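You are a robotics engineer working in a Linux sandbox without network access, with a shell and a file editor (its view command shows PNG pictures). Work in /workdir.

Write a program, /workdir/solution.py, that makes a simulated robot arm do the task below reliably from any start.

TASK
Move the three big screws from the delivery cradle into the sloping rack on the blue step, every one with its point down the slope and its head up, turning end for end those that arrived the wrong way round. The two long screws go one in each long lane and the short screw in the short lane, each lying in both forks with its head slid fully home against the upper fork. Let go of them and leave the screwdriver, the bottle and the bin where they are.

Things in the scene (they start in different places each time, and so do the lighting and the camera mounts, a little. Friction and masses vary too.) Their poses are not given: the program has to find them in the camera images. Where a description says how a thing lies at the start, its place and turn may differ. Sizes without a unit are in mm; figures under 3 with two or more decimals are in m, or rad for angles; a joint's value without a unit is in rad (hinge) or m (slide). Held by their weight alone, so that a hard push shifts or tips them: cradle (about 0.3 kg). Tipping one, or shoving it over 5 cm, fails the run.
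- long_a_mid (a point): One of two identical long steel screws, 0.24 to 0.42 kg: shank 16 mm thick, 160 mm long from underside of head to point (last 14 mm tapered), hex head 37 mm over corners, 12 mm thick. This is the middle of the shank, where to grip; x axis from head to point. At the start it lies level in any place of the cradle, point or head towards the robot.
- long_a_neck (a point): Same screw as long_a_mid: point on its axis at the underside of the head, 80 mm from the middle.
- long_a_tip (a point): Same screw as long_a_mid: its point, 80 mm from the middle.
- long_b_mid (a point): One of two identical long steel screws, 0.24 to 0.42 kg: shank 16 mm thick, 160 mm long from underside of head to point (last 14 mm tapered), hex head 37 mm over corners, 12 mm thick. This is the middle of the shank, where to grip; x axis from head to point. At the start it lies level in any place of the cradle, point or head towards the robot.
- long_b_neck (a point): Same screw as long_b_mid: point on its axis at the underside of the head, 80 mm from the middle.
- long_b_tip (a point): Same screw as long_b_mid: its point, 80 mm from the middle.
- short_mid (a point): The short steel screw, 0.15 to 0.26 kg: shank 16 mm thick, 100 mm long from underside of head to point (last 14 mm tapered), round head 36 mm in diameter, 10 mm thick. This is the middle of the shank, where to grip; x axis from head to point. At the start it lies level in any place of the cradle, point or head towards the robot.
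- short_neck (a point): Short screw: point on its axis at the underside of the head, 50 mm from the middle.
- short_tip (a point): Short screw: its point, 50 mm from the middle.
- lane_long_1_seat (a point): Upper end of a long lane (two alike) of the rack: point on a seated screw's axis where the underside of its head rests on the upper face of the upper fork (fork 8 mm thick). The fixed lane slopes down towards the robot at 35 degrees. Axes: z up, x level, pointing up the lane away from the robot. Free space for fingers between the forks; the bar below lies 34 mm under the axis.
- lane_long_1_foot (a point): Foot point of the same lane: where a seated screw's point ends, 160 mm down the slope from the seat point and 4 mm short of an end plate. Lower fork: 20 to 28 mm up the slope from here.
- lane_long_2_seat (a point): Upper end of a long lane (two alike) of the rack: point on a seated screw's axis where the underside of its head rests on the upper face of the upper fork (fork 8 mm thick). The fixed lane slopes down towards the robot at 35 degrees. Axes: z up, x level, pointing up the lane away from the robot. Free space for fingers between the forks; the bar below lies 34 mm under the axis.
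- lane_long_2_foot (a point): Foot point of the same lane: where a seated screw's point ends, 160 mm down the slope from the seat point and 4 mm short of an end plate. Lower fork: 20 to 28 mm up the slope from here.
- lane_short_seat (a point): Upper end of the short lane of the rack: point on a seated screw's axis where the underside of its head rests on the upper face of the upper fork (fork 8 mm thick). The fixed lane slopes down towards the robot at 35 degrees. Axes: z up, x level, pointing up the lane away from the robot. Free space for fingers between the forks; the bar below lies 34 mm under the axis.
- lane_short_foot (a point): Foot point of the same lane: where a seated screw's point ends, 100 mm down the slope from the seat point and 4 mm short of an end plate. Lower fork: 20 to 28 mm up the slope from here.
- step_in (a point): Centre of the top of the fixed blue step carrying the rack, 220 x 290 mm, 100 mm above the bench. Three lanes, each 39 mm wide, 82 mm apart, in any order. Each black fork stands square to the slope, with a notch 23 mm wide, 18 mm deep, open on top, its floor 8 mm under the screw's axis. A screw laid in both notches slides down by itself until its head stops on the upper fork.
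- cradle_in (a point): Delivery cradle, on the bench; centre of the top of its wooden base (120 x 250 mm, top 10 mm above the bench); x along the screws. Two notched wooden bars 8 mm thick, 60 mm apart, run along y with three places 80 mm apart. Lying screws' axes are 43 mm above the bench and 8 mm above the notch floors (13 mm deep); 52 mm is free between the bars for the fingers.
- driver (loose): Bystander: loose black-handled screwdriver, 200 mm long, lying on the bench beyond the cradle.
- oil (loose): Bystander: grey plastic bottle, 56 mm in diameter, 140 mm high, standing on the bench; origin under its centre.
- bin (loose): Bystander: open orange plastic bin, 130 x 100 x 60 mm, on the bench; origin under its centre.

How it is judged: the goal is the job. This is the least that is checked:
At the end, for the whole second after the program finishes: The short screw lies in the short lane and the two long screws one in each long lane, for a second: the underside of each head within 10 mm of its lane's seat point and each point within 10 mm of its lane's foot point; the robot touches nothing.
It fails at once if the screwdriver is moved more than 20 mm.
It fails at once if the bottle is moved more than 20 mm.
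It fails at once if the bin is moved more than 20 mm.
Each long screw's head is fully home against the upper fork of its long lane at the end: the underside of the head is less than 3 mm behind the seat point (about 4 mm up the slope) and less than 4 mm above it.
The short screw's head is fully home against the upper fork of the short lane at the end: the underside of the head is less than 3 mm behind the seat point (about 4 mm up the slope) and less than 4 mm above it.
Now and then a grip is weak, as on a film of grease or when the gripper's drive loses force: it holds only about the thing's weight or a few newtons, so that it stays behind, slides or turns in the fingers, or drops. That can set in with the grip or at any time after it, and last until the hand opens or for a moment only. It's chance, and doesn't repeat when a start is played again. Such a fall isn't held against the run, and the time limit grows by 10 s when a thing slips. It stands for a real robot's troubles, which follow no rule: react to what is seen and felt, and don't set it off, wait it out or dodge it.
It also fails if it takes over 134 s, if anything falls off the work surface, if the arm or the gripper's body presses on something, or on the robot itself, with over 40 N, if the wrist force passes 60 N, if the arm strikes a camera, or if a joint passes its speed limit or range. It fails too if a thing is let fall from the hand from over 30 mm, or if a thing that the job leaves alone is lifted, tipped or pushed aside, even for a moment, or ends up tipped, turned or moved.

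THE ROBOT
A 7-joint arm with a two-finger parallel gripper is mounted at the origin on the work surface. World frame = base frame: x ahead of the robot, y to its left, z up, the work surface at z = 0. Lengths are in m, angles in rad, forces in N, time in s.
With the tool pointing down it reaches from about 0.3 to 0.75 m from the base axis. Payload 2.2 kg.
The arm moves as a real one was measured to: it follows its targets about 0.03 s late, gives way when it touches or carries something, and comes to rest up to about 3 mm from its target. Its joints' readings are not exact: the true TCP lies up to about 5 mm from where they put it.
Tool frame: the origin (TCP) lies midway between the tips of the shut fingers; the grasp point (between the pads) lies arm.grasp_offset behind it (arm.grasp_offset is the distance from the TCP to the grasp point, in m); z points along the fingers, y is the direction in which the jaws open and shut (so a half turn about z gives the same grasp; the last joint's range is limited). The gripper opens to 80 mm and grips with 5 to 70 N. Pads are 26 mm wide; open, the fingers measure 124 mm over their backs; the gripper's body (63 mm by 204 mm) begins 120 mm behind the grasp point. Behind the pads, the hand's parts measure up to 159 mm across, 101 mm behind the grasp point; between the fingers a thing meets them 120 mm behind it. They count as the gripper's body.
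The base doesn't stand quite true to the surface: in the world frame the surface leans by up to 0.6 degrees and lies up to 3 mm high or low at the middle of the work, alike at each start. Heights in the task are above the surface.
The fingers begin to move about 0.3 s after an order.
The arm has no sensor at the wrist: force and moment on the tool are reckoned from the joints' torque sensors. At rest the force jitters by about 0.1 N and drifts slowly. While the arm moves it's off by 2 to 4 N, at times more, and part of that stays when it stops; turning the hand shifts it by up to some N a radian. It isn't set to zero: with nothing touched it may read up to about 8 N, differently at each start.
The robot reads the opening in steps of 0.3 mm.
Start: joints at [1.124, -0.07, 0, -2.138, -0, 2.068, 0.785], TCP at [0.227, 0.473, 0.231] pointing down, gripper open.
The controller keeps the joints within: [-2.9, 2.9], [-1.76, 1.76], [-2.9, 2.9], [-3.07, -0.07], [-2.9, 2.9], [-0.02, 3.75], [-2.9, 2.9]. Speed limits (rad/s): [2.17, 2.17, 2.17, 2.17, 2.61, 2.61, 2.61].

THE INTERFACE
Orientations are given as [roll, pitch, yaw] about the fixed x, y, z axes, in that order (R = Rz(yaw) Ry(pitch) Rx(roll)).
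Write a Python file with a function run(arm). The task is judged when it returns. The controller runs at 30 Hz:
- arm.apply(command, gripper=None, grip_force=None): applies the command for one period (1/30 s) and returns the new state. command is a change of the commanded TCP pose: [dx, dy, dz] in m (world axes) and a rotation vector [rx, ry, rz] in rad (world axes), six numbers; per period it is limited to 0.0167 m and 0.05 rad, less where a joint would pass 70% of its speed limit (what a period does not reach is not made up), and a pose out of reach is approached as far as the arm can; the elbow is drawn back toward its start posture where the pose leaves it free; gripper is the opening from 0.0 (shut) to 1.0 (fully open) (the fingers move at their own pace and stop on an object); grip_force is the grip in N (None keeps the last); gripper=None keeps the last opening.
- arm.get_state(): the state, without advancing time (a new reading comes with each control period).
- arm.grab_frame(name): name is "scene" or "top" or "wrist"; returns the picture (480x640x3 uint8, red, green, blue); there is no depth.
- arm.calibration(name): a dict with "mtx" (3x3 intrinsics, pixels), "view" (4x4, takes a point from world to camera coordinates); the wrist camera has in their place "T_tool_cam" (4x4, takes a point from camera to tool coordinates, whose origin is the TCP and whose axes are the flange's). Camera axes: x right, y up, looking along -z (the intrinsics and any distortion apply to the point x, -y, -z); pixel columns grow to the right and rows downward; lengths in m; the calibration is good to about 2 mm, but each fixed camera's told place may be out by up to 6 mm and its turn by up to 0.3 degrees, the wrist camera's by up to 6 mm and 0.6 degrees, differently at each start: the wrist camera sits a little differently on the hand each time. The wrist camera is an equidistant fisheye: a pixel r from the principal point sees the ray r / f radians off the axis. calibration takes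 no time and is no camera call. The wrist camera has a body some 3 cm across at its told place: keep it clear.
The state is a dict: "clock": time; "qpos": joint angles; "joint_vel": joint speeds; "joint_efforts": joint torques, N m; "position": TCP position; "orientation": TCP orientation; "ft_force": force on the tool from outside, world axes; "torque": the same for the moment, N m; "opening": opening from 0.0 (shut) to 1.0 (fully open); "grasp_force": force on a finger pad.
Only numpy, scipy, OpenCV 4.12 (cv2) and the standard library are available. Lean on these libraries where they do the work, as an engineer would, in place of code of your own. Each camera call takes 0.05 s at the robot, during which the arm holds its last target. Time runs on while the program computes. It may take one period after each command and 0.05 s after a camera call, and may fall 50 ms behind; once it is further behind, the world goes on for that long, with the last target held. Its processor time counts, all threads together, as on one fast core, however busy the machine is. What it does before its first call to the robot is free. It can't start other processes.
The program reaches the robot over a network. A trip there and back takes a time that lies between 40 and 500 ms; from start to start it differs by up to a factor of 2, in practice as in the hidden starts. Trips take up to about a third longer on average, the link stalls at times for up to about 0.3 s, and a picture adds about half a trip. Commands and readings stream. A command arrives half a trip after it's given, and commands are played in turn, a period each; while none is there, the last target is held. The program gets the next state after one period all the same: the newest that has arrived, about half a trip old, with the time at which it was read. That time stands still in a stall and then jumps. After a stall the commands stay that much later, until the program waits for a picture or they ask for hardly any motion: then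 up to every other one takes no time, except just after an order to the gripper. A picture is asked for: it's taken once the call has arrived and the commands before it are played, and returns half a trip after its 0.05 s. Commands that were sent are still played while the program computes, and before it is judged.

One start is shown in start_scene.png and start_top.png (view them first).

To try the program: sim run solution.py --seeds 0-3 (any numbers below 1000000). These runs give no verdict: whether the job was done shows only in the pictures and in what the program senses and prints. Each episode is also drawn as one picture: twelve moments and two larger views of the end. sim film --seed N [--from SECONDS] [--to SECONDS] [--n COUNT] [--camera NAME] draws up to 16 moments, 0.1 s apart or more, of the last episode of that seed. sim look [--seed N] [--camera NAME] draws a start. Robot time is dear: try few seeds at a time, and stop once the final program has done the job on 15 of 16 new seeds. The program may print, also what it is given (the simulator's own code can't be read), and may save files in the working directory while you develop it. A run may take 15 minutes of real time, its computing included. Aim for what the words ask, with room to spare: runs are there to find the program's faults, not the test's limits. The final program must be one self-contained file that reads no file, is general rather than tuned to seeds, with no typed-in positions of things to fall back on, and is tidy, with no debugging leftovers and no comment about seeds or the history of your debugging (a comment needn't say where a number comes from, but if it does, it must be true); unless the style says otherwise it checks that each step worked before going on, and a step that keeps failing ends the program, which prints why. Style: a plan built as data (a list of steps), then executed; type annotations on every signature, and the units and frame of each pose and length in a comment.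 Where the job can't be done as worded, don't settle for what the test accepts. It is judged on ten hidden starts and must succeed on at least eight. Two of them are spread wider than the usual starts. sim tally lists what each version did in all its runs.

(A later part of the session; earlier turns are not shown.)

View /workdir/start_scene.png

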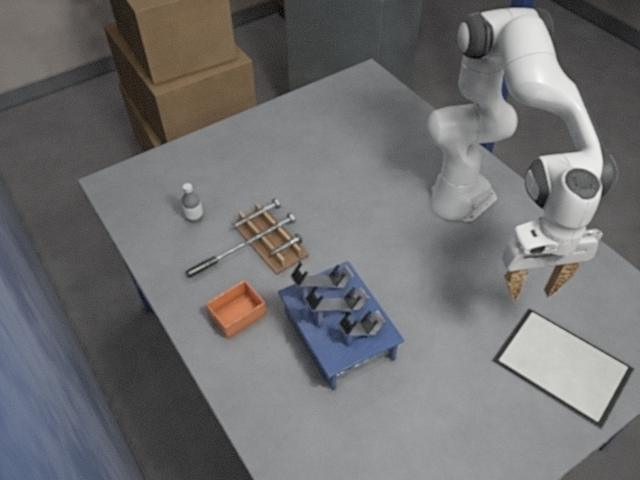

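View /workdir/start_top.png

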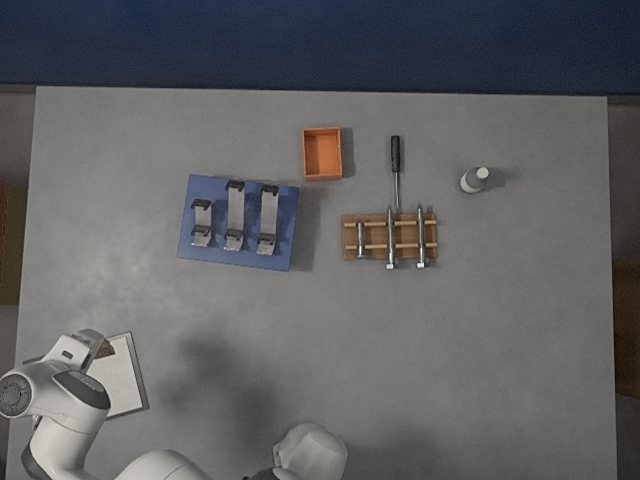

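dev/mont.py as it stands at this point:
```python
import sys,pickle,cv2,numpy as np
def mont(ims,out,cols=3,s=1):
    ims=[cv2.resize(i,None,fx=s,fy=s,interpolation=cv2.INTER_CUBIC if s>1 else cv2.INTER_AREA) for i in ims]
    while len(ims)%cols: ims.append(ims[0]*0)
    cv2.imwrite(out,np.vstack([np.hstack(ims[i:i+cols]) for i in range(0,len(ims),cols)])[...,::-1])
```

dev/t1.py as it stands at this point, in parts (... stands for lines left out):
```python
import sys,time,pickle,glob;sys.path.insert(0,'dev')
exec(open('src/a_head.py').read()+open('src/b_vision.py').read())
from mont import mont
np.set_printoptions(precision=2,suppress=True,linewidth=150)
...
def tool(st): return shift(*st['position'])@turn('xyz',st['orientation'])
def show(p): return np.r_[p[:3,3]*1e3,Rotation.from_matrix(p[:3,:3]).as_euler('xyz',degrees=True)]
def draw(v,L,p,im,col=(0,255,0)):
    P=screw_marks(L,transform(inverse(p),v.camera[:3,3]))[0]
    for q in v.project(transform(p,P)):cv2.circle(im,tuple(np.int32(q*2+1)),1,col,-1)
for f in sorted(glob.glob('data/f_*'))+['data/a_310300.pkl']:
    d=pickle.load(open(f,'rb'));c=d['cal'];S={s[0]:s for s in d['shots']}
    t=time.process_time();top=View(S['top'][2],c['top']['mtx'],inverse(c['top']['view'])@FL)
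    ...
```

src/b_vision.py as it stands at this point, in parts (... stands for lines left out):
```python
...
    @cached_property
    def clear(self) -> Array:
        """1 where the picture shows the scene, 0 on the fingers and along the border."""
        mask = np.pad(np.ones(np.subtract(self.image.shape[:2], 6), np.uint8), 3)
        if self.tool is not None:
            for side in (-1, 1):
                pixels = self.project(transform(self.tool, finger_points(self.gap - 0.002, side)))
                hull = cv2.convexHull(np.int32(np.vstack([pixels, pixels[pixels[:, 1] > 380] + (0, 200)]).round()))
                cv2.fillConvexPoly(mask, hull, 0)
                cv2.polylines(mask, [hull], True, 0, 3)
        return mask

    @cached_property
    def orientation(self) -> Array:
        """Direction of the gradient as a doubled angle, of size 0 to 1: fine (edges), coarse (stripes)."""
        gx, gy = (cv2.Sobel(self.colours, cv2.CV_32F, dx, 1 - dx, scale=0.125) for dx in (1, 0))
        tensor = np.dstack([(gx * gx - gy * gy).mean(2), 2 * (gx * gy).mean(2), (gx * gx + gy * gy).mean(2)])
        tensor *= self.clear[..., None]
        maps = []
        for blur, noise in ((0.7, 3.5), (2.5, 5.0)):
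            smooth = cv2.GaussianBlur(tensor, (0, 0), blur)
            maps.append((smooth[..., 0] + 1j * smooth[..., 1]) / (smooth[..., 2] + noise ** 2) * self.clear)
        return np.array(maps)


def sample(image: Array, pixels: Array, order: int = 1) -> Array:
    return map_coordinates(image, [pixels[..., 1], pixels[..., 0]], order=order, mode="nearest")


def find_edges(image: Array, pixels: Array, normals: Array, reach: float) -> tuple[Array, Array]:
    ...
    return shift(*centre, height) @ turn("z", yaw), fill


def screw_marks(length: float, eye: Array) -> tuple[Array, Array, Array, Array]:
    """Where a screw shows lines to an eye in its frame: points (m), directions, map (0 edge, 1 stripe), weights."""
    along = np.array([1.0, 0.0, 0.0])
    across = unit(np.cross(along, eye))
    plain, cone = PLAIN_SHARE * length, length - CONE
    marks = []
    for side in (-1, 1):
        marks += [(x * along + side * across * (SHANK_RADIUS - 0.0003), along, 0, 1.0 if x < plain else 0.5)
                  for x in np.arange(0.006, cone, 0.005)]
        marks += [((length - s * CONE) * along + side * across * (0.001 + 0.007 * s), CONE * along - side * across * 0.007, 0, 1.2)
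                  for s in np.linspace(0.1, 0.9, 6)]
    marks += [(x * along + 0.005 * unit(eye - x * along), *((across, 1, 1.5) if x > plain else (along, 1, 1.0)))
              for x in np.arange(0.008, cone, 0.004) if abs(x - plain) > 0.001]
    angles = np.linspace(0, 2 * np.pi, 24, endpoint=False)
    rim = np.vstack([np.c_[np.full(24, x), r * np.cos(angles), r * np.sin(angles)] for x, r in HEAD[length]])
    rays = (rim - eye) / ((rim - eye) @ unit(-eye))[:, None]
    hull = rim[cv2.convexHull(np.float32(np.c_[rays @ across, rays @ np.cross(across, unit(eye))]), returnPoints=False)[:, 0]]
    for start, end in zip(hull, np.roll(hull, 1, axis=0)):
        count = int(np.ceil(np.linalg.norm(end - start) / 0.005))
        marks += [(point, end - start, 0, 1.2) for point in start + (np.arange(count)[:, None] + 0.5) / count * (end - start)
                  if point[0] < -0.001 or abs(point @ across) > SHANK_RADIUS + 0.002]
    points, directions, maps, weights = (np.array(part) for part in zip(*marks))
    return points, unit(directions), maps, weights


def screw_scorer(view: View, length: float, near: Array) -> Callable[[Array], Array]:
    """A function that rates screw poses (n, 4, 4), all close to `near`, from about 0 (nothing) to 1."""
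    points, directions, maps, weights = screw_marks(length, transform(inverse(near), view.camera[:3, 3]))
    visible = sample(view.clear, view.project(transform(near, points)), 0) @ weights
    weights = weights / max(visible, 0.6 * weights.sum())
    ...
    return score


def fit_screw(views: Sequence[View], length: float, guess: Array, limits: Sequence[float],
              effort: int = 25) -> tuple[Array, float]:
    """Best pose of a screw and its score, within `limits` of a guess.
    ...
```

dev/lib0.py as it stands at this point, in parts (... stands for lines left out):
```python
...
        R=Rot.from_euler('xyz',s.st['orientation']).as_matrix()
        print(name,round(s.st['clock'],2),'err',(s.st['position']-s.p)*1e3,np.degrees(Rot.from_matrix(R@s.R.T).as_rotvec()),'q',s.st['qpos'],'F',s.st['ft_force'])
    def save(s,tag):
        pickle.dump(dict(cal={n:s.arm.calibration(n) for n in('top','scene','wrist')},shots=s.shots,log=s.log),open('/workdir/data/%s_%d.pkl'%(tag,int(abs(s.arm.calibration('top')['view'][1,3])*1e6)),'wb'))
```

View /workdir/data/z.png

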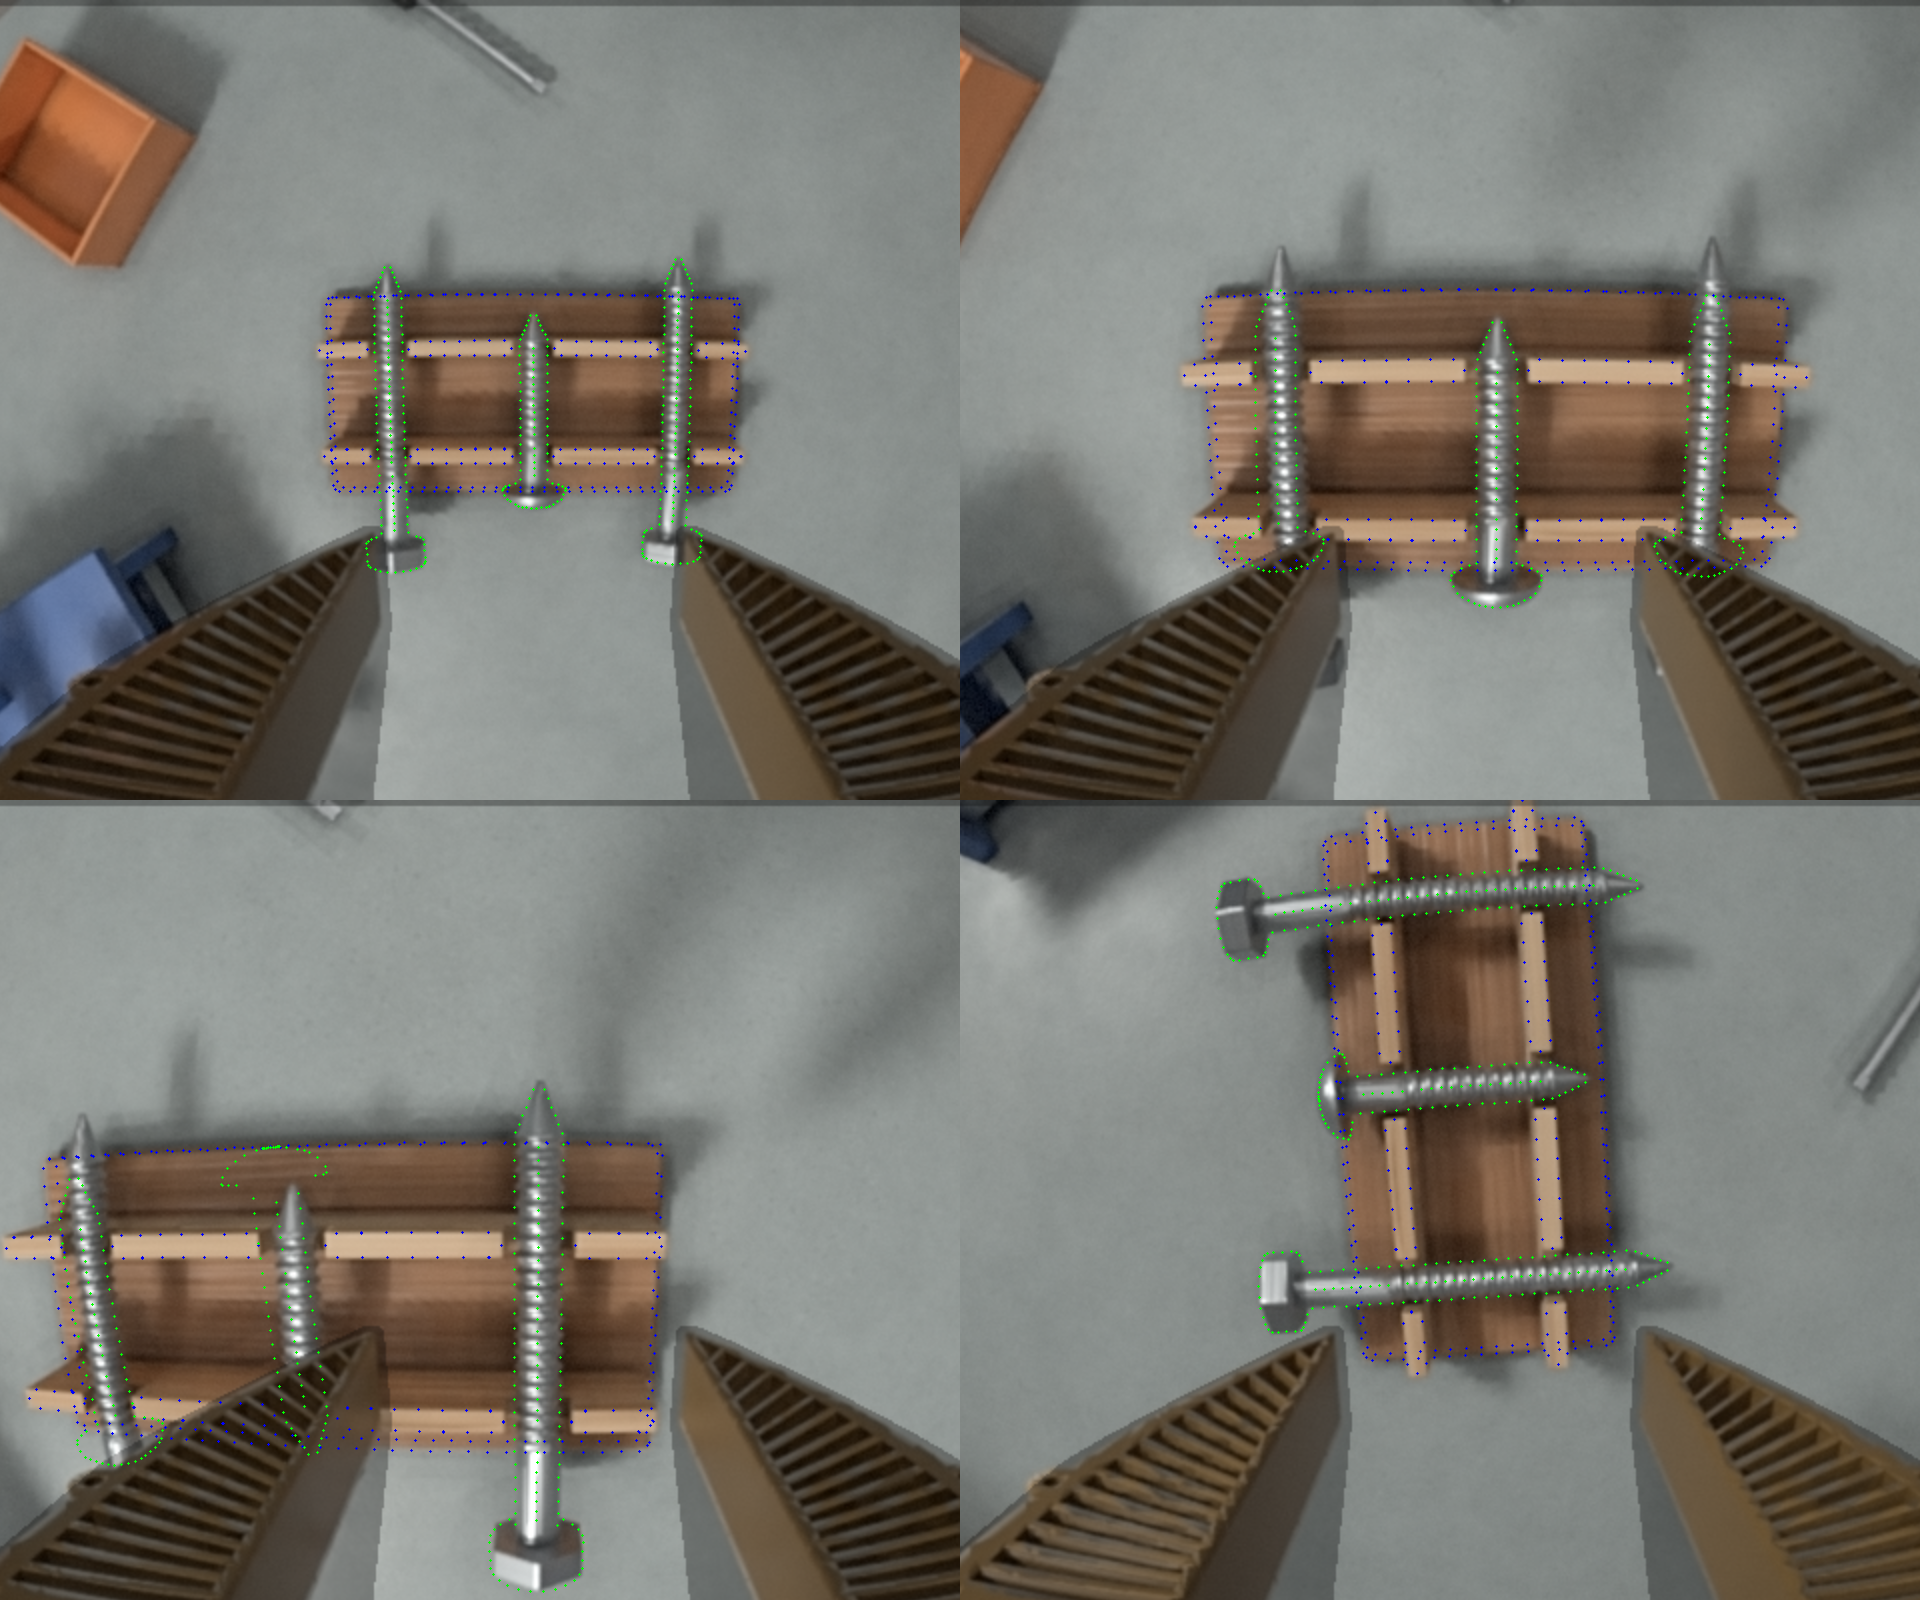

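```bash
cd /workdir; python3 - <<'E'
s=open('src/b_vision.py').read()
a=s.index("            for side in (-1, 1):\n                pixels = self.project(transform(self.tool");b=s.index("def sample(")
s=s[:a]+'''            for side in (-1, 1):
                sections = self.project(transform(self.tool, finger_points(self.gap, side))).reshape(6, -1, 2)
                mount = sections[:, -1:] + (0, 200)
                for pair in np.lib.stride_tricks.sliding_window_view(np.hstack([sections, mount]), 2, axis=1).transpose(1, 0, 3, 2):
                    cv2.fillConvexPoly(mask, cv2.convexHull(np.int32(pair.reshape(-1, 2).round())), 0)
        return cv2.erode(mask, np.ones((5, 5)))

    @cached_property
    def coloured(self) -> Array:
        """0 on grey things such as steel, up to 1 on wood and paint."""
        tint = self.warmth / (self.colours[..., 0] + self.colours[..., 2] + 20)
        return np.clip((np.abs(tint) - 0.08) / 0.1, 0, 1) * self.clear

    @cached_property
    def gradients(self) -> Array:
        """Structure tensor (xx - yy, 2xy, xx + yy) per pixel: [0] sharp for edges, [1] smoothed for stripes."""
        gx, gy = (cv2.Sobel(self.colours, cv2.CV_32F, dx, 1 - dx, scale=0.125) for dx in (1, 0))
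        tensor = np.dstack([(gx * gx - gy * gy).mean(2), 2 * (gx * gy).mean(2), (gx * gx + gy * gy).mean(2)])
        clear = self.clear[..., None]
        return np.array([cv2.GaussianBlur(tensor * clear, (0, 0), blur) * clear for blur in (0.7, 2.0)])


'''+s[b:]
s=s.replace("np.subtract(self.image.shape[:2], 6), np.uint8), 3)","np.subtract(self.image.shape[:2], 2), np.uint8), 1)")
a=s.index("def screw_marks");b=s.index("def fit_screw")
s=s[:a]+'''def screw_outline(length: float, eye: Array) -> tuple[Array, Array, Array]:
    """A screw's outline for an eye in its frame: points (m, screw frame), directions and weights."""
    along = np.array([1.0, 0.0, 0.0])
    across = unit(np.cross(along, eye))
    marks = []
    for side in (-across, across):
        marks += [(x * along + side * (SHANK_RADIUS - 0.0003), along, 1.0 if x < PLAIN_SHARE * length else 0.7)
                  for x in np.arange(0.006, length - CONE, 0.005)]
        marks += [((length - s * CONE) * along + side * (0.001 + 0.007 * s), CONE * along - side * 0.007, 1.2)
                  for s in np.linspace(0.1, 0.9, 6)]
    angles = np.linspace(0, 2 * np.pi, 24, endpoint=False)
    rim = np.vstack([np.c_[np.full(24, x), r * np.cos(angles), r * np.sin(angles)] for x, r in HEAD[length]])
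    rays = (rim - eye) / ((rim - eye) @ unit(-eye))[:, None]
    hull = rim[cv2.convexHull(np.float32(np.c_[rays @ across, rays @ np.cross(across, unit(eye))]), returnPoints=False)[:, 0]]
    for start, end in zip(hull, np.roll(hull, 1, axis=0)):
        count = int(np.ceil(np.linalg.norm(end - start) / 0.005))
        marks += [(point, end - start, 1.2) for point in start + (np.arange(count)[:, None] + 0.5) / count * (end - start)
                  if point[0] < -0.001 or abs(point @ across) > SHANK_RADIUS + 0.002]
    points, directions, weights = (np.array(part) for part in zip(*marks))
    return points, unit(directions), weights


def screw_scorer(view: View, length: float, near: Array) -> Callable[[Array], Array]:
    """A function that rates screw poses (n, 4, 4) close to `near`: about 0 for nothing, 1 for a clear screw.

    It adds up edges along the outline and stripes on the thread, and takes off stripes where the
    screw has none and colour where it should be steel.
    """
    eye = transform(inverse(near), view.camera[:3, 3])
    outline, tangents, weights = screw_outline(length, eye)
    x = np.arange(0.008, length + 0.012, 0.004)
    spine = np.outer(x, (1, 0, 0))
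    spine += 0.005 * unit(eye - spine)
    threaded = (x > PLAIN_SHARE * length) & (x < length - CONE)
    points = np.vstack([outline, spine])
    ends = np.vstack([points, points + 0.001 * np.vstack([tangents, np.tile((1, 0, 0), (len(x), 1))])])
    count, corner = len(outline), np.array(view.image.shape[1::-1]) - 1
    layer = (np.arange(len(points)) >= count).astype(int)

    def score(poses: Array) -> Array:
        pixels, further = np.split(view.project(transform(poses, ends)), 2, axis=1)
        u, v = unit(further - pixels).transpose(2, 0, 1)
        column, row = np.clip(pixels.round().astype(int), 0, corner).transpose(2, 0, 1)
        even, odd, total = view.gradients[layer, row, column].transpose(2, 0, 1)
        lengthwise = (total + even * (u * u - v * v) + odd * 2 * u * v) / 2
        edges = ((total - 1.5 * lengthwise) / (total + 3.5 ** 2) - 0.2 * view.clear[row, column])[:, :count]
        stripes = (lengthwise / (lengthwise + 4.0 ** 2) - 0.3 * view.clear[row, column])[:, count:]
        coloured = view.coloured[row, column][:, count:]
        return (edges @ weights + stripes @ np.where(threaded, 1.5, -1.5) - coloured @ (2.0 * (x < length - 0.004))) / (30 + 200 * length)

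    return score


'''+s[b:]
open('src/b_vision.py','w').write(s)
t=open('dev/t1.py').read().replace("screw_marks","screw_outline").replace("sorted(glob.glob('data/f_*'))+","")
open('dev/t1.py','w').write(t)
E
export OMP_NUM_THREADS=1; python3 dev/t1.py | tail -20
cat > src/c_motion.py <<'E'
# ---------------------------------------------------------------- motion

def forward(joints: Array) -> Array:
    """Pose of the tool for joint angles."""
    pose = np.eye(4)
    for (a, d, alpha), angle in zip(LINKS, np.r_[joints[:6], joints[6] - np.pi / 4]):
        c, s, ca, sa = np.cos(angle), np.sin(angle), np.cos(np.radians(alpha)), np.sin(np.radians(alpha))
        pose = pose @ [[c, -s, 0, a], [s * ca, c * ca, -sa, -d * sa], [s * sa, c * sa, ca, d * ca], [0, 0, 0, 1]]
    return pose @ shift(z=WRIST_TO_TCP)


def solve_joints(pose: Array) -> tuple[Array, float]:
    """Joint angles for a tool pose with the elbow up, and their least room to a limit (rad; -1 out of reach)."""
    azimuth, yaw = np.arctan2(pose[1, 3], pose[0, 3]), np.arctan2(pose[1, 0], pose[0, 0])

    def residuals(joints: Array) -> Array:
        return np.r_[(forward(joints) - pose)[:3].ravel() * (0.3, 0.3, 0.3, 1.0).__mul__(3), 0.01 * joints[2]]

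    fit = least_squares(residuals, [azimuth, 0, 0, -2.1, 0, 2.2, azimuth - yaw + np.pi / 4], method="lm", max_nfev=160)
    joints = np.r_[fit.x[:6], (fit.x[6] + np.pi) % (2 * np.pi) - np.pi]
    room = np.minimum(joints - JOINT_MIN, JOINT_MAX - joints).min()
    return joints, room if np.abs(fit.fun[:-1]).max() < 0.001 else -1.0


def to_coordinates(pose: Array, joints: Array) -> Array:
    """TCP position (m), lean from straight down (rotation vector x, y) and yaw (rad), wound as the joints are."""
    lean = Rotation.align_vectors([pose[:3, 2]], [(0, 0, -1)])[0]
    heading = lean.inv().apply(pose[:3, 0])
    wound = joints[0] + joints[2] - joints[6] + np.pi / 4
    yaw = wound + (np.arctan2(heading[1], heading[0]) - wound + np.pi) % (2 * np.pi) - np.pi
    return np.r_[pose[:3, 3], lean.as_rotvec()[:2], yaw]


def from_coordinates(coordinates: Array) -> Array:
    """The tool pose for `to_coordinates`' numbers."""
    return nudge(np.r_[coordinates[:5], 0.0]) @ turn("z", coordinates[5]) @ DOWN


class Robot:
    """The arm, its gripper and its cameras."""

    def __init__(self, arm: Any) -> None:
        self.arm = arm
        self.state: State = arm.get_state()
        self.target = self.tool                                   # pose of the tool as commanded so far
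        self.grasp_point = shift(z=-arm.grasp_offset)             # tool frame
        self.mount = arm.calibration("wrist")["T_tool_cam"] @ DOWN    # pose of the camera, tool frame

    @property
    def tool(self) -> Array:
        """Pose of the tool as last read."""
        return shift(*self.state["position"]) @ turn("xyz", self.state["orientation"])

    @property
    def gap(self) -> float:
        """Distance between the pads as last read (m)."""
        return self.state["opening"] * STROKE

    def wait(self, seconds: float) -> None:
        for _ in range(round(seconds * RATE)):
            self.state = self.arm.apply(np.zeros(6))

    def order_gap(self, gap: float, force: float | None = None) -> None:
        """Start the fingers towards a gap (m), with a grip force (N)."""
        self.state = self.arm.apply(np.zeros(6), gripper=gap / STROKE, grip_force=force)

    def wait_until(self, done: Callable[[], bool], seconds: float) -> bool:
        for _ in range(round(seconds * RATE)):
            if done():
                return True
            self.wait(1 / RATE)
        return done()

    def settle(self) -> None:
        """Wait for the readings to show the arm at rest on its target."""
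        self.wait(0.1)
        self.wait_until(lambda: np.abs(self.state["joint_vel"]).max() < 0.03
                        and np.linalg.norm(difference(self.target, self.tool)[:3]) < 0.003, 1.2)

    def move(self, poses: Sequence[Array], speed: float = 0.3, force_limit: float = 22.0,
             watch: Callable[[], None] = lambda: None) -> None:
        """Send the tool smoothly through poses at up to `speed` (m/s); stops if the force changes by `force_limit` (N).

        `watch` is called each period and may raise. Returns once the commands are sent, which is
        before the arm has arrived.
        """
        joints = np.array([solve_joints(pose)[0] for pose in (self.target, *poses)])
        knots = np.array([to_coordinates(pose, q) for pose, q in zip((self.target, *poses), joints)])
        legs = np.diff(knots, axis=0)
        durations = np.max([np.linalg.norm(legs[:, :3], axis=1) / speed, np.linalg.norm(legs[:, 3:], axis=1) / 1.3,
                            (np.abs(np.diff(joints, axis=0)) / JOINT_SPEED).max(1)], axis=0)
        times = np.r_[0, np.cumsum(durations + 1e-3)]
        ramp = np.hanning(17 if times[-1] > 0.8 else 11)
        clock = np.arange(-(len(ramp) // 2), times[-1] * RATE + len(ramp) // 2) / RATE
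        path = convolve1d(np.column_stack([np.interp(clock, times, column) for column in knots.T]),
                          ramp / ramp.sum(), axis=0, mode="nearest")
        unloaded = self.state["ft_force"]
        for coordinates in path[1:]:
            pose = from_coordinates(coordinates)
            self.state = self.arm.apply(difference(pose, self.target))
            self.target = pose
            watch()
            if np.linalg.norm(self.state["ft_force"] - unloaded) > force_limit:
                raise StepFailed("the hand met an obstacle")

    def look(self) -> View:
        """A wrist picture with the arm at rest and free; later moves count from the pose read with it."""
        self.wait(0.2)
        image = self.arm.grab_frame("wrist")
        self.wait(1 / RATE)
        self.target = self.tool
        return View(image, self.arm.calibration("wrist")["mtx"], self.tool @ self.mount, self.tool, self.gap)

    def look_from(self, name: str) -> View:
        """A picture from a fixed camera."""
        calibration = self.arm.calibration(name)
        return View(self.arm.grab_frame(name), calibration["mtx"], inverse(calibration["view"]) @ DOWN)


E
sed -i 's/(forward(joints) - pose)\[:3\].ravel() \* (0.3, 0.3, 0.3, 1.0).__mul__(3)/((forward(joints) - pose)[:3] * (0.3, 0.3, 0.3, 1.0)).ravel()/' src/c_motion.py
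cat > src/d_v1.py <<'E'
WIDE = np.r_[.02, .02, .006, .01, .01, .06]
NEAR = np.r_[.003, .003, .002, .005, .005, .01]
def show(p): return np.r_[p[:3,3]*1e3,Rotation.from_matrix(p[:3,:3]).as_euler('xyz',degrees=True)]
def run(arm):
    r=Robot(arm)
    def log(*a): print(round(r.state['clock'],1),*a)
    top=r.look_from('top')
    step,_=find_rectangle(top,STEP_SIZE,.1,-1);cr,_=find_rectangle(top,CRADLE_SIZE,.015,1)
    r.mount,sh=fit_fingers(r.look());log('fingers',sh)
    r.move([shift(z=.08)@r.target,step@shift(-.05,0,.21)@DOWN]);v=r.look()
    step,sh=fit_model(v,rack_model(()),step,WIDE,(22,12,6))
    orders=[[SHORT if i==k else LONG for i in range(3)] for k in range(3)]
    F=[(*fit_model(v,rack_model(o),step,WIDE,(5,2)),o) for o in orders];step,sh,order=max(F,key=lambda f:f[1]);log(show(step),[f[1] for f in F])
    rack=rack_model(order)
    r.move([cr@shift(-.075,0,.30)@DOWN,cr@shift(-.075,0,.15)@DOWN]);v=r.look()
    cr,sh=fit_model(v,cradle_model()[:1],cr,WIDE,(22,12,6));cr,sh=fit_model(v,cradle_model(),cr,WIDE,(5,3,2));log(show(cr),sh)
    screws=[]
    for y in PLACE_Y:
        R=[(*fit_screw([v],L,cr@shift(0,y,PLACE_Z)@turn('z',a)@shift(-L/2),(.012,.004,0,0,.05),10),L) for L in(LONG,SHORT) for a in(0,np.pi)]
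        b=max(R,key=lambda r:r[1]);log('  ',np.array([r[1] for r in R]),show(inverse(cr)@b[0]@shift(b[2]/2)));screws.append(b)
    for lane in (2,1,0):
        L=order[lane];i=[k for k,s in enumerate(screws) if s[2]==L][-1];sp=screws.pop(i)[0]
        C=[]
        for f in(0,np.pi):
            h=shift(L/2-.007)@turn('z',f)@DOWN@inverse(r.grasp_point)
            C.append((min(solve_joints(sp@h)[1],solve_joints(step@lane_in_step(lane,L)@h)[1]),f))
        f=max(C)[1];log('rooms',C)
        r.order_gap(.05,50)
        h=shift(L/2-.007)@turn('z',f)@DOWN@inverse(r.grasp_point)
        g=sp@h;hov=g@shift(z=-.06)
        r.move(([shift(*g[:2,3],.29)@shift(*-g[:3,3])@g] if r.target[2,3]>.2 else [])+[hov]);v=r.look()
        c2,sh=fit_model(v,cradle_model(),cr,NEAR,(6,3,2));sp=c2@inverse(cr)@sp
        s2,sc=fit_screw([v],L,sp,(.006,.004,0,0,.04));log('hover',show(inverse(cr)@c2),sh,show(inverse(sp)@s2),sc)
        g=s2@h;r.move([g@shift(z=-.03),g],.1);r.settle();F0=r.state['ft_force'];log('at',difference(r.tool,g)*1e3)
        r.order_gap(0);r.wait_until(lambda:r.state['grasp_force']>30,3);r.wait(.15);log('grip',r.gap,r.state['grasp_force'],r.state['ft_force']-F0)
        r.move([g@shift(z=-.05)],.1);v=r.look()
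        held=inverse(h);s3,sc=fit_screw([v],L,r.tool@held,(.012,.001,.008,.2,.01));log('lift',show(h@inverse(r.tool)@s3),sc,r.gap,r.state['ft_force']-F0)
        lp=step@lane_in_step(lane,L);g=lp@shift(-.006,0,.035)@h;st=lp@shift(-.006,0,.11)@h
        r.move([shift(z=.27-r.target[2,3])@r.target,shift(z=max(0,.28-st[2,3]))@st,g]);v=r.look()
        s3,sc=fit_screw([v],L,r.tool@held,(.012,.001,.008,.2,.01));log('held',show(h@inverse(r.tool)@s3),sc,r.gap)
        if r.gap<.01 or sc<.3:
            r.look_from('top');r.look_from('scene');log('SLIP');return
        s4,sh=fit_model(v,rack,step,NEAR,(6,3,2),placed(screw_model(L),s3));log('rack',show(inverse(lp)@s4@lane_in_step(lane,L)),sh,difference(r.tool,g)*1e3)
        lp=s4@lane_in_step(lane,L);F0=r.state['ft_force']
        for x,z in((-.006,.003),(-.006,.001),(-.006,-.001),(-.006,-.003),(-.006,0),(-.002,0),(0,0),(.002,0),(-.002,.001)):
            g=lp@shift(x,0,z)@h;r.move([g],.04)
            if lane==1 or (x,z)==(-.006,.003):r.wait(.6);log(x,z,show(inverse(lp)@r.tool@held)[:3],lp[:3,:3].T@(r.state['ft_force']-F0))
            if lane!=1:r.move([lp@shift(-.002,0,.001)@h],.04);break
        r.settle();r.order_gap(.045);r.wait_until(lambda:r.gap>.035,3);log('open')
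        r.move([r.target@shift(z=-.07)],.15);v=r.look()
        s4,sh=fit_model(v,rack,s4,NEAR,(4,2),placed(screw_model(L),lp));lp=s4@lane_in_step(lane,L)
        s3,sc=fit_screw([v],L,lp,(.012,.004,0,0,.04));log('seated',show(inverse(lp)@s3),sc,sh)
        r.move([shift(z=max(0,.29-r.target[2,3]))@r.target])
E
cat > dev/rec.py <<'E'

import pickle as _pk, traceback as _tb
np.set_printoptions(precision=2,suppress=True,linewidth=170,legacy='1.25')
class _Rec:
    def __init__(s,a): s.a=a;s.grasp_offset=a.grasp_offset;s.log=[];s.shots=[];s.pend=None
    def get_state(s): return s.a.get_state()
    def calibration(s,n): return s.a.calibration(n)
    def apply(s,c,**k):
        st=s.a.apply(c,**k);s.log.append((np.array(c),k,st))
        if s.pend is not None: s.pend[2]=st;s.pend=None
        return st
    def grab_frame(s,n):
        im=s.a.grab_frame(n);s.pend=[n,im,s.a.get_state()];s.shots.append(s.pend);return im
_run=run
def run(arm):
    r=_Rec(arm);tag=int(abs(arm.calibration('top')['view'][1,3])*1e6);print('tag',tag)
    try:_run(r)
    except Exception:print(_tb.format_exc())
    _pk.dump(dict(cal={n:arm.calibration(n) for n in('top','scene','wrist')},shots=r.shots,log=r.log),open('/workdir/data/%s_%d.pkl'%(_TAG,tag),'wb'))
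E
(cat src/a_head.py src/b_vision.py src/c_motion.py src/d_v1.py dev/rec.py; echo "_TAG='v1'") > dev/run.py; sim run dev/run.py --seeds 0-1
```

```text
cr_hi [ 515.2  -168.74    8.76   -0.27   -0.27  -30.97] 0.9304123711340206 0.043278777000000046
   [0.78 0.5  0.39 0.42] [  1.68 -81.05  33.     0.     0.     0.66] 0.400409531
   [0.06 0.19 0.8  0.59] [-0.45 -0.57 33.    0.    0.    0.  ] 0.491070396
   [0.74 0.5  0.35 0.45] [-3.66 79.18 33.    0.    0.    0.26] 0.5767208990000001
cr [ 514.41 -168.41    9.29   -0.19   -0.27  -31.05] 0.9387755102040817 0.046159047000000175
   [0.59 0.33 0.33 0.3 ] [  2.54 -79.65  33.     0.     0.    -0.49] 0.19073878499999997
   [0.06 0.16 0.82 0.62] [-1.06 -0.26 33.    0.    0.   -0.33] 0.2802320500000002
   [0.65 0.28 0.31 0.34] [-1.74 79.62 33.    0.    0.    0.66] 0.36990328400000005
cr_lo [ 514.21 -167.7     8.9    -0.15   -0.09  -31.05] 0.8840125391849529 0.042480036000000165
   [0.95 0.46 0.2  0.43] [  0.35 -80.53  33.     0.     0.     0.47] 0.18492521900000014
   [0.05 0.01 0.35 0.38] [   6.3   -0.4   33.     0.     0.  -179.8] 0.2729834229999999
   [0.52 0.31 0.27 0.34] [-5.17 81.15 33.    0.    0.   -0.7 ] 0.3623104770000003
cr90 [ 515.09 -167.66    8.66    0.     -0.4   -31.05] 0.8097826086956522 0.040826715000000124
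   [0.98 0.47 0.33 0.45] [  0.65 -80.38  33.     0.     0.     0.32] 0.20426018700000004
   [0.13 0.16 0.83 0.49] [-0.81 -0.29 33.    0.    0.    0.55] 0.3209704320000002
   [0.94 0.42 0.22 0.45] [-2.77 80.39 33.    0.    0.    0.08] 0.4220861010000001
cr180 [ 514.56 -167.16    9.03   -0.09    0.13  -31.1 ] 0.7911547911547911 0.04424531700000012
   [0.9  0.44 0.63 0.54] [  1.   -80.27  33.     0.     0.    -0.03] 0.18368612100000004
   [0.18 0.33 0.57 0.36] [10.33 -0.56 33.    0.    0.    2.13] 0.28825380199999984
   [0.87 0.38 0.14 0.47] [-3.03 80.62 33.    0.    0.    0.76] 0.3882650500000002
seed 0: ran (82.01 s, 2.97 s of it while the program computed)
  peaks (forces smoothed over 0.04 s; joint_speed as a share of its limit): {'wrist_N': 10.3, 'joint_speed': 0.57}
  printed:
    tag 573689
    1.7 fingers 0.89
    4.5 [480.29 234.82  95.88  -0.13  -0.11  -3.33] [0.9047619047619048, 0.7575757575757576, 0.7455919395465995]
    7.7 [ 514.45 -168.24    8.45   -0.14   -0.36  -31.06] 0.7941176470588235
    7.7    [0.96 0.44 0.23 0.45] [  1.02 -80.55  33.     0.     0.     0.29]
    7.7    [0.13 0.16 0.79 0.48] [-0.63 -0.02 33.    0.    0.    0.79]
    7.7    [0.87 0.4  0.11 0.4 ] [-2.94 80.96 33.    0.    0.   -0.04]
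    7.7 rooms [(0.654416389784469, 0), (0.5758698711109633, 3.141592653589793)]
    10.0 hover [-1.04 -0.37  0.46  0.05  0.24 -0.01] 0.8700564971751412 [ 0.11 -0.93  0.    0.    0.    0.05] 0.9492637936070419
    11.5 at [ 0.49 -0.77 -0.96 -4.18 -0.59 -1.11]
    12.8 grip 0.012259378881987578 50.00006228685379 [1.47 0.16 0.25]
    14.6 lift [0.45 0.09 1.18 0.01 5.41 0.22] 0.6052609374824437 0.012259378881987578 [ 0.26 -0.69 -2.21]
    20.1 held [-0.78 -0.46 14.86  0.01  5.36  0.23] 0.5298678570130828 0.012259378881987578
    20.1 rack [ 1.71  0.46  0.93 -0.07 -0.05 -0.04] 0.7898550724637681 [ 0.35 -0.83 -0.36  1.76  8.17  0.56]
    21.9 -0.006 0.003 [-5.6  -0.21  2.83] [ 0.82  1.23 -0.01]
    24.4 open
    26.3 seated [-0.35  0.44 -0.   -0.    0.   -0.26] 0.7938882158428541 0.8018018018018018
    26.9 rooms [(0.4815367307758769, 0), (0.4815367307758778, 3.141592653589793)]
    31.1 hover [-0.42  0.2   0.34  0.18  0.14 -0.  ] 0.7391304347826086 [-0.04  0.45  0.    0.    0.   -0.33] 0.9003604462405016
    33.4 at [-0.34  0.21 -0.17  0.12  1.23  0.15]
    34.8 grip 0.012259378881987578 49.993880689144135 [0.1  0.4  0.19]
    36.6 lift [ 0.77 -0.12 -0.42  0.   -0.89 -0.06] 0.8930012968979967 0.012259378881987578 [ 1.87  0.49 -5.75]
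    42.4 held [ 1.13 -0.46 -7.45 -0.   -2.98  0.07] 0.7818552366506417 0.012259378881987578
    42.4 rack [ 0.16  2.06  0.71  0.03 -0.12 -0.22] 0.7660818713450293 [-1.27 -1.82 -1.34 -1.09  6.15 -0.47]
    44.2 -0.006 0.003 [-6.    0.2   3.56] [0.25 0.51 0.07]
    45.2 -0.006 0.001 [-6.    0.39  1.6 ] [-0.12  0.95 -0.11]
    46.2 -0.006 -0.001 [-6.28 -0.04 -0.06] [0.64 0.18 1.65]
    47.2 -0.006 -0.003 [-6.44 -0.51 -0.14] [ 2.79  1.16 12.59]
    48.2 -0.006 0 [-5.89 -0.23  0.96] [-0.2  -0.5  -0.17]
    49.2 -0.002 0 [-2.12  0.    0.84] [-0.75 -1.55  1.97]
    50.2 0 0 [-0.17 -0.31  0.8 ] [-1.6  -0.47  0.1 ]
    51.1 0.002 0 [ 0.29 -0.11  1.32] [-3.19 -0.51 -0.07]
    52.1 -0.002 0.001 [-2.07 -0.33  1.9 ] [ 1.53  0.66 -0.09]
    54.5 open
    56.2 seated [-0.21  1.55 -0.    0.    0.   -0.34] 1.064044547426224 0.8075313807531381
    56.8 rooms [(0.28663359644332154, 0), (0.28663359644332154, 3.141592653589793)]
    62.2 hover [-0.22 -0.58  0.34  0.04  0.06 -0.07] 0.7269230769230769 [-0.41  0.5   0.    0.    0.   -0.86] 0.5677405803686186
    64.5 at [-0.13  0.16 -0.01  0.03  0.67  0.1 ]
    65.9 grip 0.012259378881987578 49.997509717941284 [-0.08 -0.32 -0.19]
    67.6 lift [-1.19 -0.31  3.66  0.    0.93  0.23] 0.6989090344909841 0.012259378881987578 [ 0.54  0.6  -1.68]
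    73.2 held [-0.69 -0.97  1.13  0.    2.91  0.16] 0.6602246279127308 0.012259378881987578
    73.2 rack [-0.7   2.91  1.4   0.22 -0.02 -0.34] 0.6589861751152074 [-0.6  -0.85 -0.79  0.74  2.83  0.35]
    75.0 -0.006 0.003 [-5.53  0.22  3.94] [ 1.07 -0.06  0.05]
    77.8 open
    79.6 seated [-0.4   0.68  0.    0.    0.    0.26] 0.7925175026018886 0.7709090909090909
seed 1: ran (74.53 s, 3.0 s of it while the program computed)
  peaks (forces smoothed over 0.04 s; joint_speed as a share of its limit): {'wrist_N': 7.9, 'joint_speed': 0.47}
  printed:
    tag 567557
    1.6 fingers 0.9
    4.4 [564.77 204.11  96.62  -0.12  -0.09  -5.95] [0.7320099255583127, 0.9002433090024331, 0.7481481481481481]
    7.5 [ 581.13 -151.95    8.91   -0.23   -0.21   11.57] 0.8983957219251337
    7.5    [0.83 0.39 0.16 0.43] [ -0.18 -80.76  33.     0.     0.     0.37]
    7.5    [0.14 0.19 0.74 0.47] [-0.2  -0.02 33.    0.    0.    0.58]
    7.5    [0.89 0.45 0.09 0.5 ] [-0.55 79.91 33.    0.    0.    0.32]
    7.5 rooms [(0.8276211317334212, 0), (0.20684903217163386, 3.141592653589793)]
    9.7 hover [-1.72  1.78 -0.05  0.14  0.2   0.17] 0.8928571428571429 [ 1.01  0.45  0.    0.    0.   -0.24] 0.9158210701019088
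    11.9 at [ 0.25 -0.37 -0.46 -0.78 -1.08  0.18]
    13.2 grip 0.012259378881987578 49.98024433851242 [ 0.04 -0.63  1.21]
    14.7 lift [ 0.12 -0.33  1.87  0.03  6.08  0.54] 0.6421939154149835 0.012259378881987578 [-1.09  1.8  -3.27]
    19.4 held [-5.36  0.08 -4.14 -0.02 -6.77  0.36] 0.6488404071052558 0.012259378881987578
    19.4 rack [ 3.39 -1.36  1.96 -0.2   0.1   0.06] 0.7543859649122807 [ 0.26 -0.72 -0.59  1.64  4.8   1.33]
    21.3 -0.006 0.003 [-5.74  0.38  2.87] [1.   0.47 0.76]
    24.0 open
    25.5 seated [-0.54 -0.51  0.   -0.    0.   -0.02] 0.8790894408669937 0.7953216374269005
    26.1 rooms [(0.6103453898457487, 0), (0.07373348058911455, 3.141592653589793)]
    30.5 hover [-0.87 -0.09  0.65  0.11  0.2  -0.01] 0.9201388888888888 [-0.25  0.05 -0.    0.    0.   -0.3 ] 0.8180729242428171
    32.4 at [-0.3   0.02  0.34  0.02  0.14  0.96]
    33.7 grip 0.012259378881987578 49.99418467283249 [-1.65 -0.07  1.39]
    35.3 lift [ 1.01 -0.43 -1.62  0.02  4.85  0.43] 0.4031587191019145 0.012259378881987578 [ 0.58 -0.29 -1.6 ]
    40.1 held [ 3.15 -0.8   7.79  0.05  9.52  0.55] 0.47411768750330624 0.012259378881987578
    40.1 rack [ 3.77  1.25  1.02 -0.3  -0.1  -0.21] 0.5208333333333334 [-0.27 -1.2  -0.05  2.92  3.98 -1.06]
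    42.0 -0.006 0.003 [-5.8  -0.51  2.85] [0.02 0.58 1.31]
    43.0 -0.006 0.001 [-5.8  -0.41  1.11] [2.08 1.12 0.55]
    43.9 -0.006 -0.001 [-5.91 -0.37 -0.15] [1.04 1.26 0.04]
    44.9 -0.006 -0.003 [-5.91 -0.38 -0.26] [2.33 2.74 5.16]
    45.9 -0.006 0 [-6.08 -0.65 -0.13] [1.35 2.35 0.03]
    47.0 -0.002 0 [-2.65 -1.64 -0.23] [-0.46  0.98  1.01]
    47.9 0 0 [-2.41 -1.56 -0.12] [-2.89  1.22  0.26]
    48.9 0.002 0 [-2.28 -1.46 -0.03] [-5.1   0.71 -0.84]
    49.9 -0.002 0.001 [-2.64 -1.2   0.06] [-1.53  1.73 -0.32]
    50.9 open
    52.4 seated [-1.32  1.18  0.   -0.    0.    0.17] 0.7786650782153093 0.5768025078369906
    53.1 rooms [(0.540965417992108, 0), (-0.037915339392442515, 3.141592653589793)]
    57.3 hover [-0.09  0.07  0.58  0.05  0.01 -0.01] 0.9430379746835443 [ 0.16  0.55 -0.    0.    0.   -0.04] 0.9437472299501692
    58.7 at [-0.72  0.25 -1.87 -0.06  2.02  0.12]
    59.9 grip 0.012259378881987578 49.99367505311966 [-0.96  0.99 -2.06]
    61.6 lift [ 2.57 -0.39  3.08  0.04  7.78  0.56] 0.6423696730128791 0.012259378881987578 [-1.59 -0.07 -4.56]
    66.2 held [1.06 0.04 0.37 0.   5.08 0.11] 0.6399909420982887 0.012259378881987578
    66.2 rack [ 2.01 -0.54  1.61 -0.46 -0.01 -0.19] 0.631578947368421 [-0.44 -1.   -0.34  2.75  6.07  0.58]
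    68.0 -0.006 0.003 [-5.69 -0.12  3.16] [-0.33 -2.21  1.  ]
    70.7 open
    72.3 seated [ 0.24  0.71 -0.    0.    0.   -0.33] 0.8853000263460344 0.712
seed 0 drawn, picture: /workdir/pics/film_15_0.png
seed 1 drawn, picture: /workdir/pics/film_15_1.png
2 run
```

View /workdir/pics/film_15_1.png

```bash
cd /workdir; python3 - <<'E'
import sys,glob,os;sys.path.insert(0,'dev')
from mont import *
I=[]
for t in(573689,567557):
    d=pickle.load(open(f'data/v1_{t}.pkl','rb'));S=d['shots']
    I+=[S[k][1][:,160:480] for k in(5,6,9,10,13,14)]
mont(I,'data/z.png',6,1)
E
```

View /workdir/data/z.png

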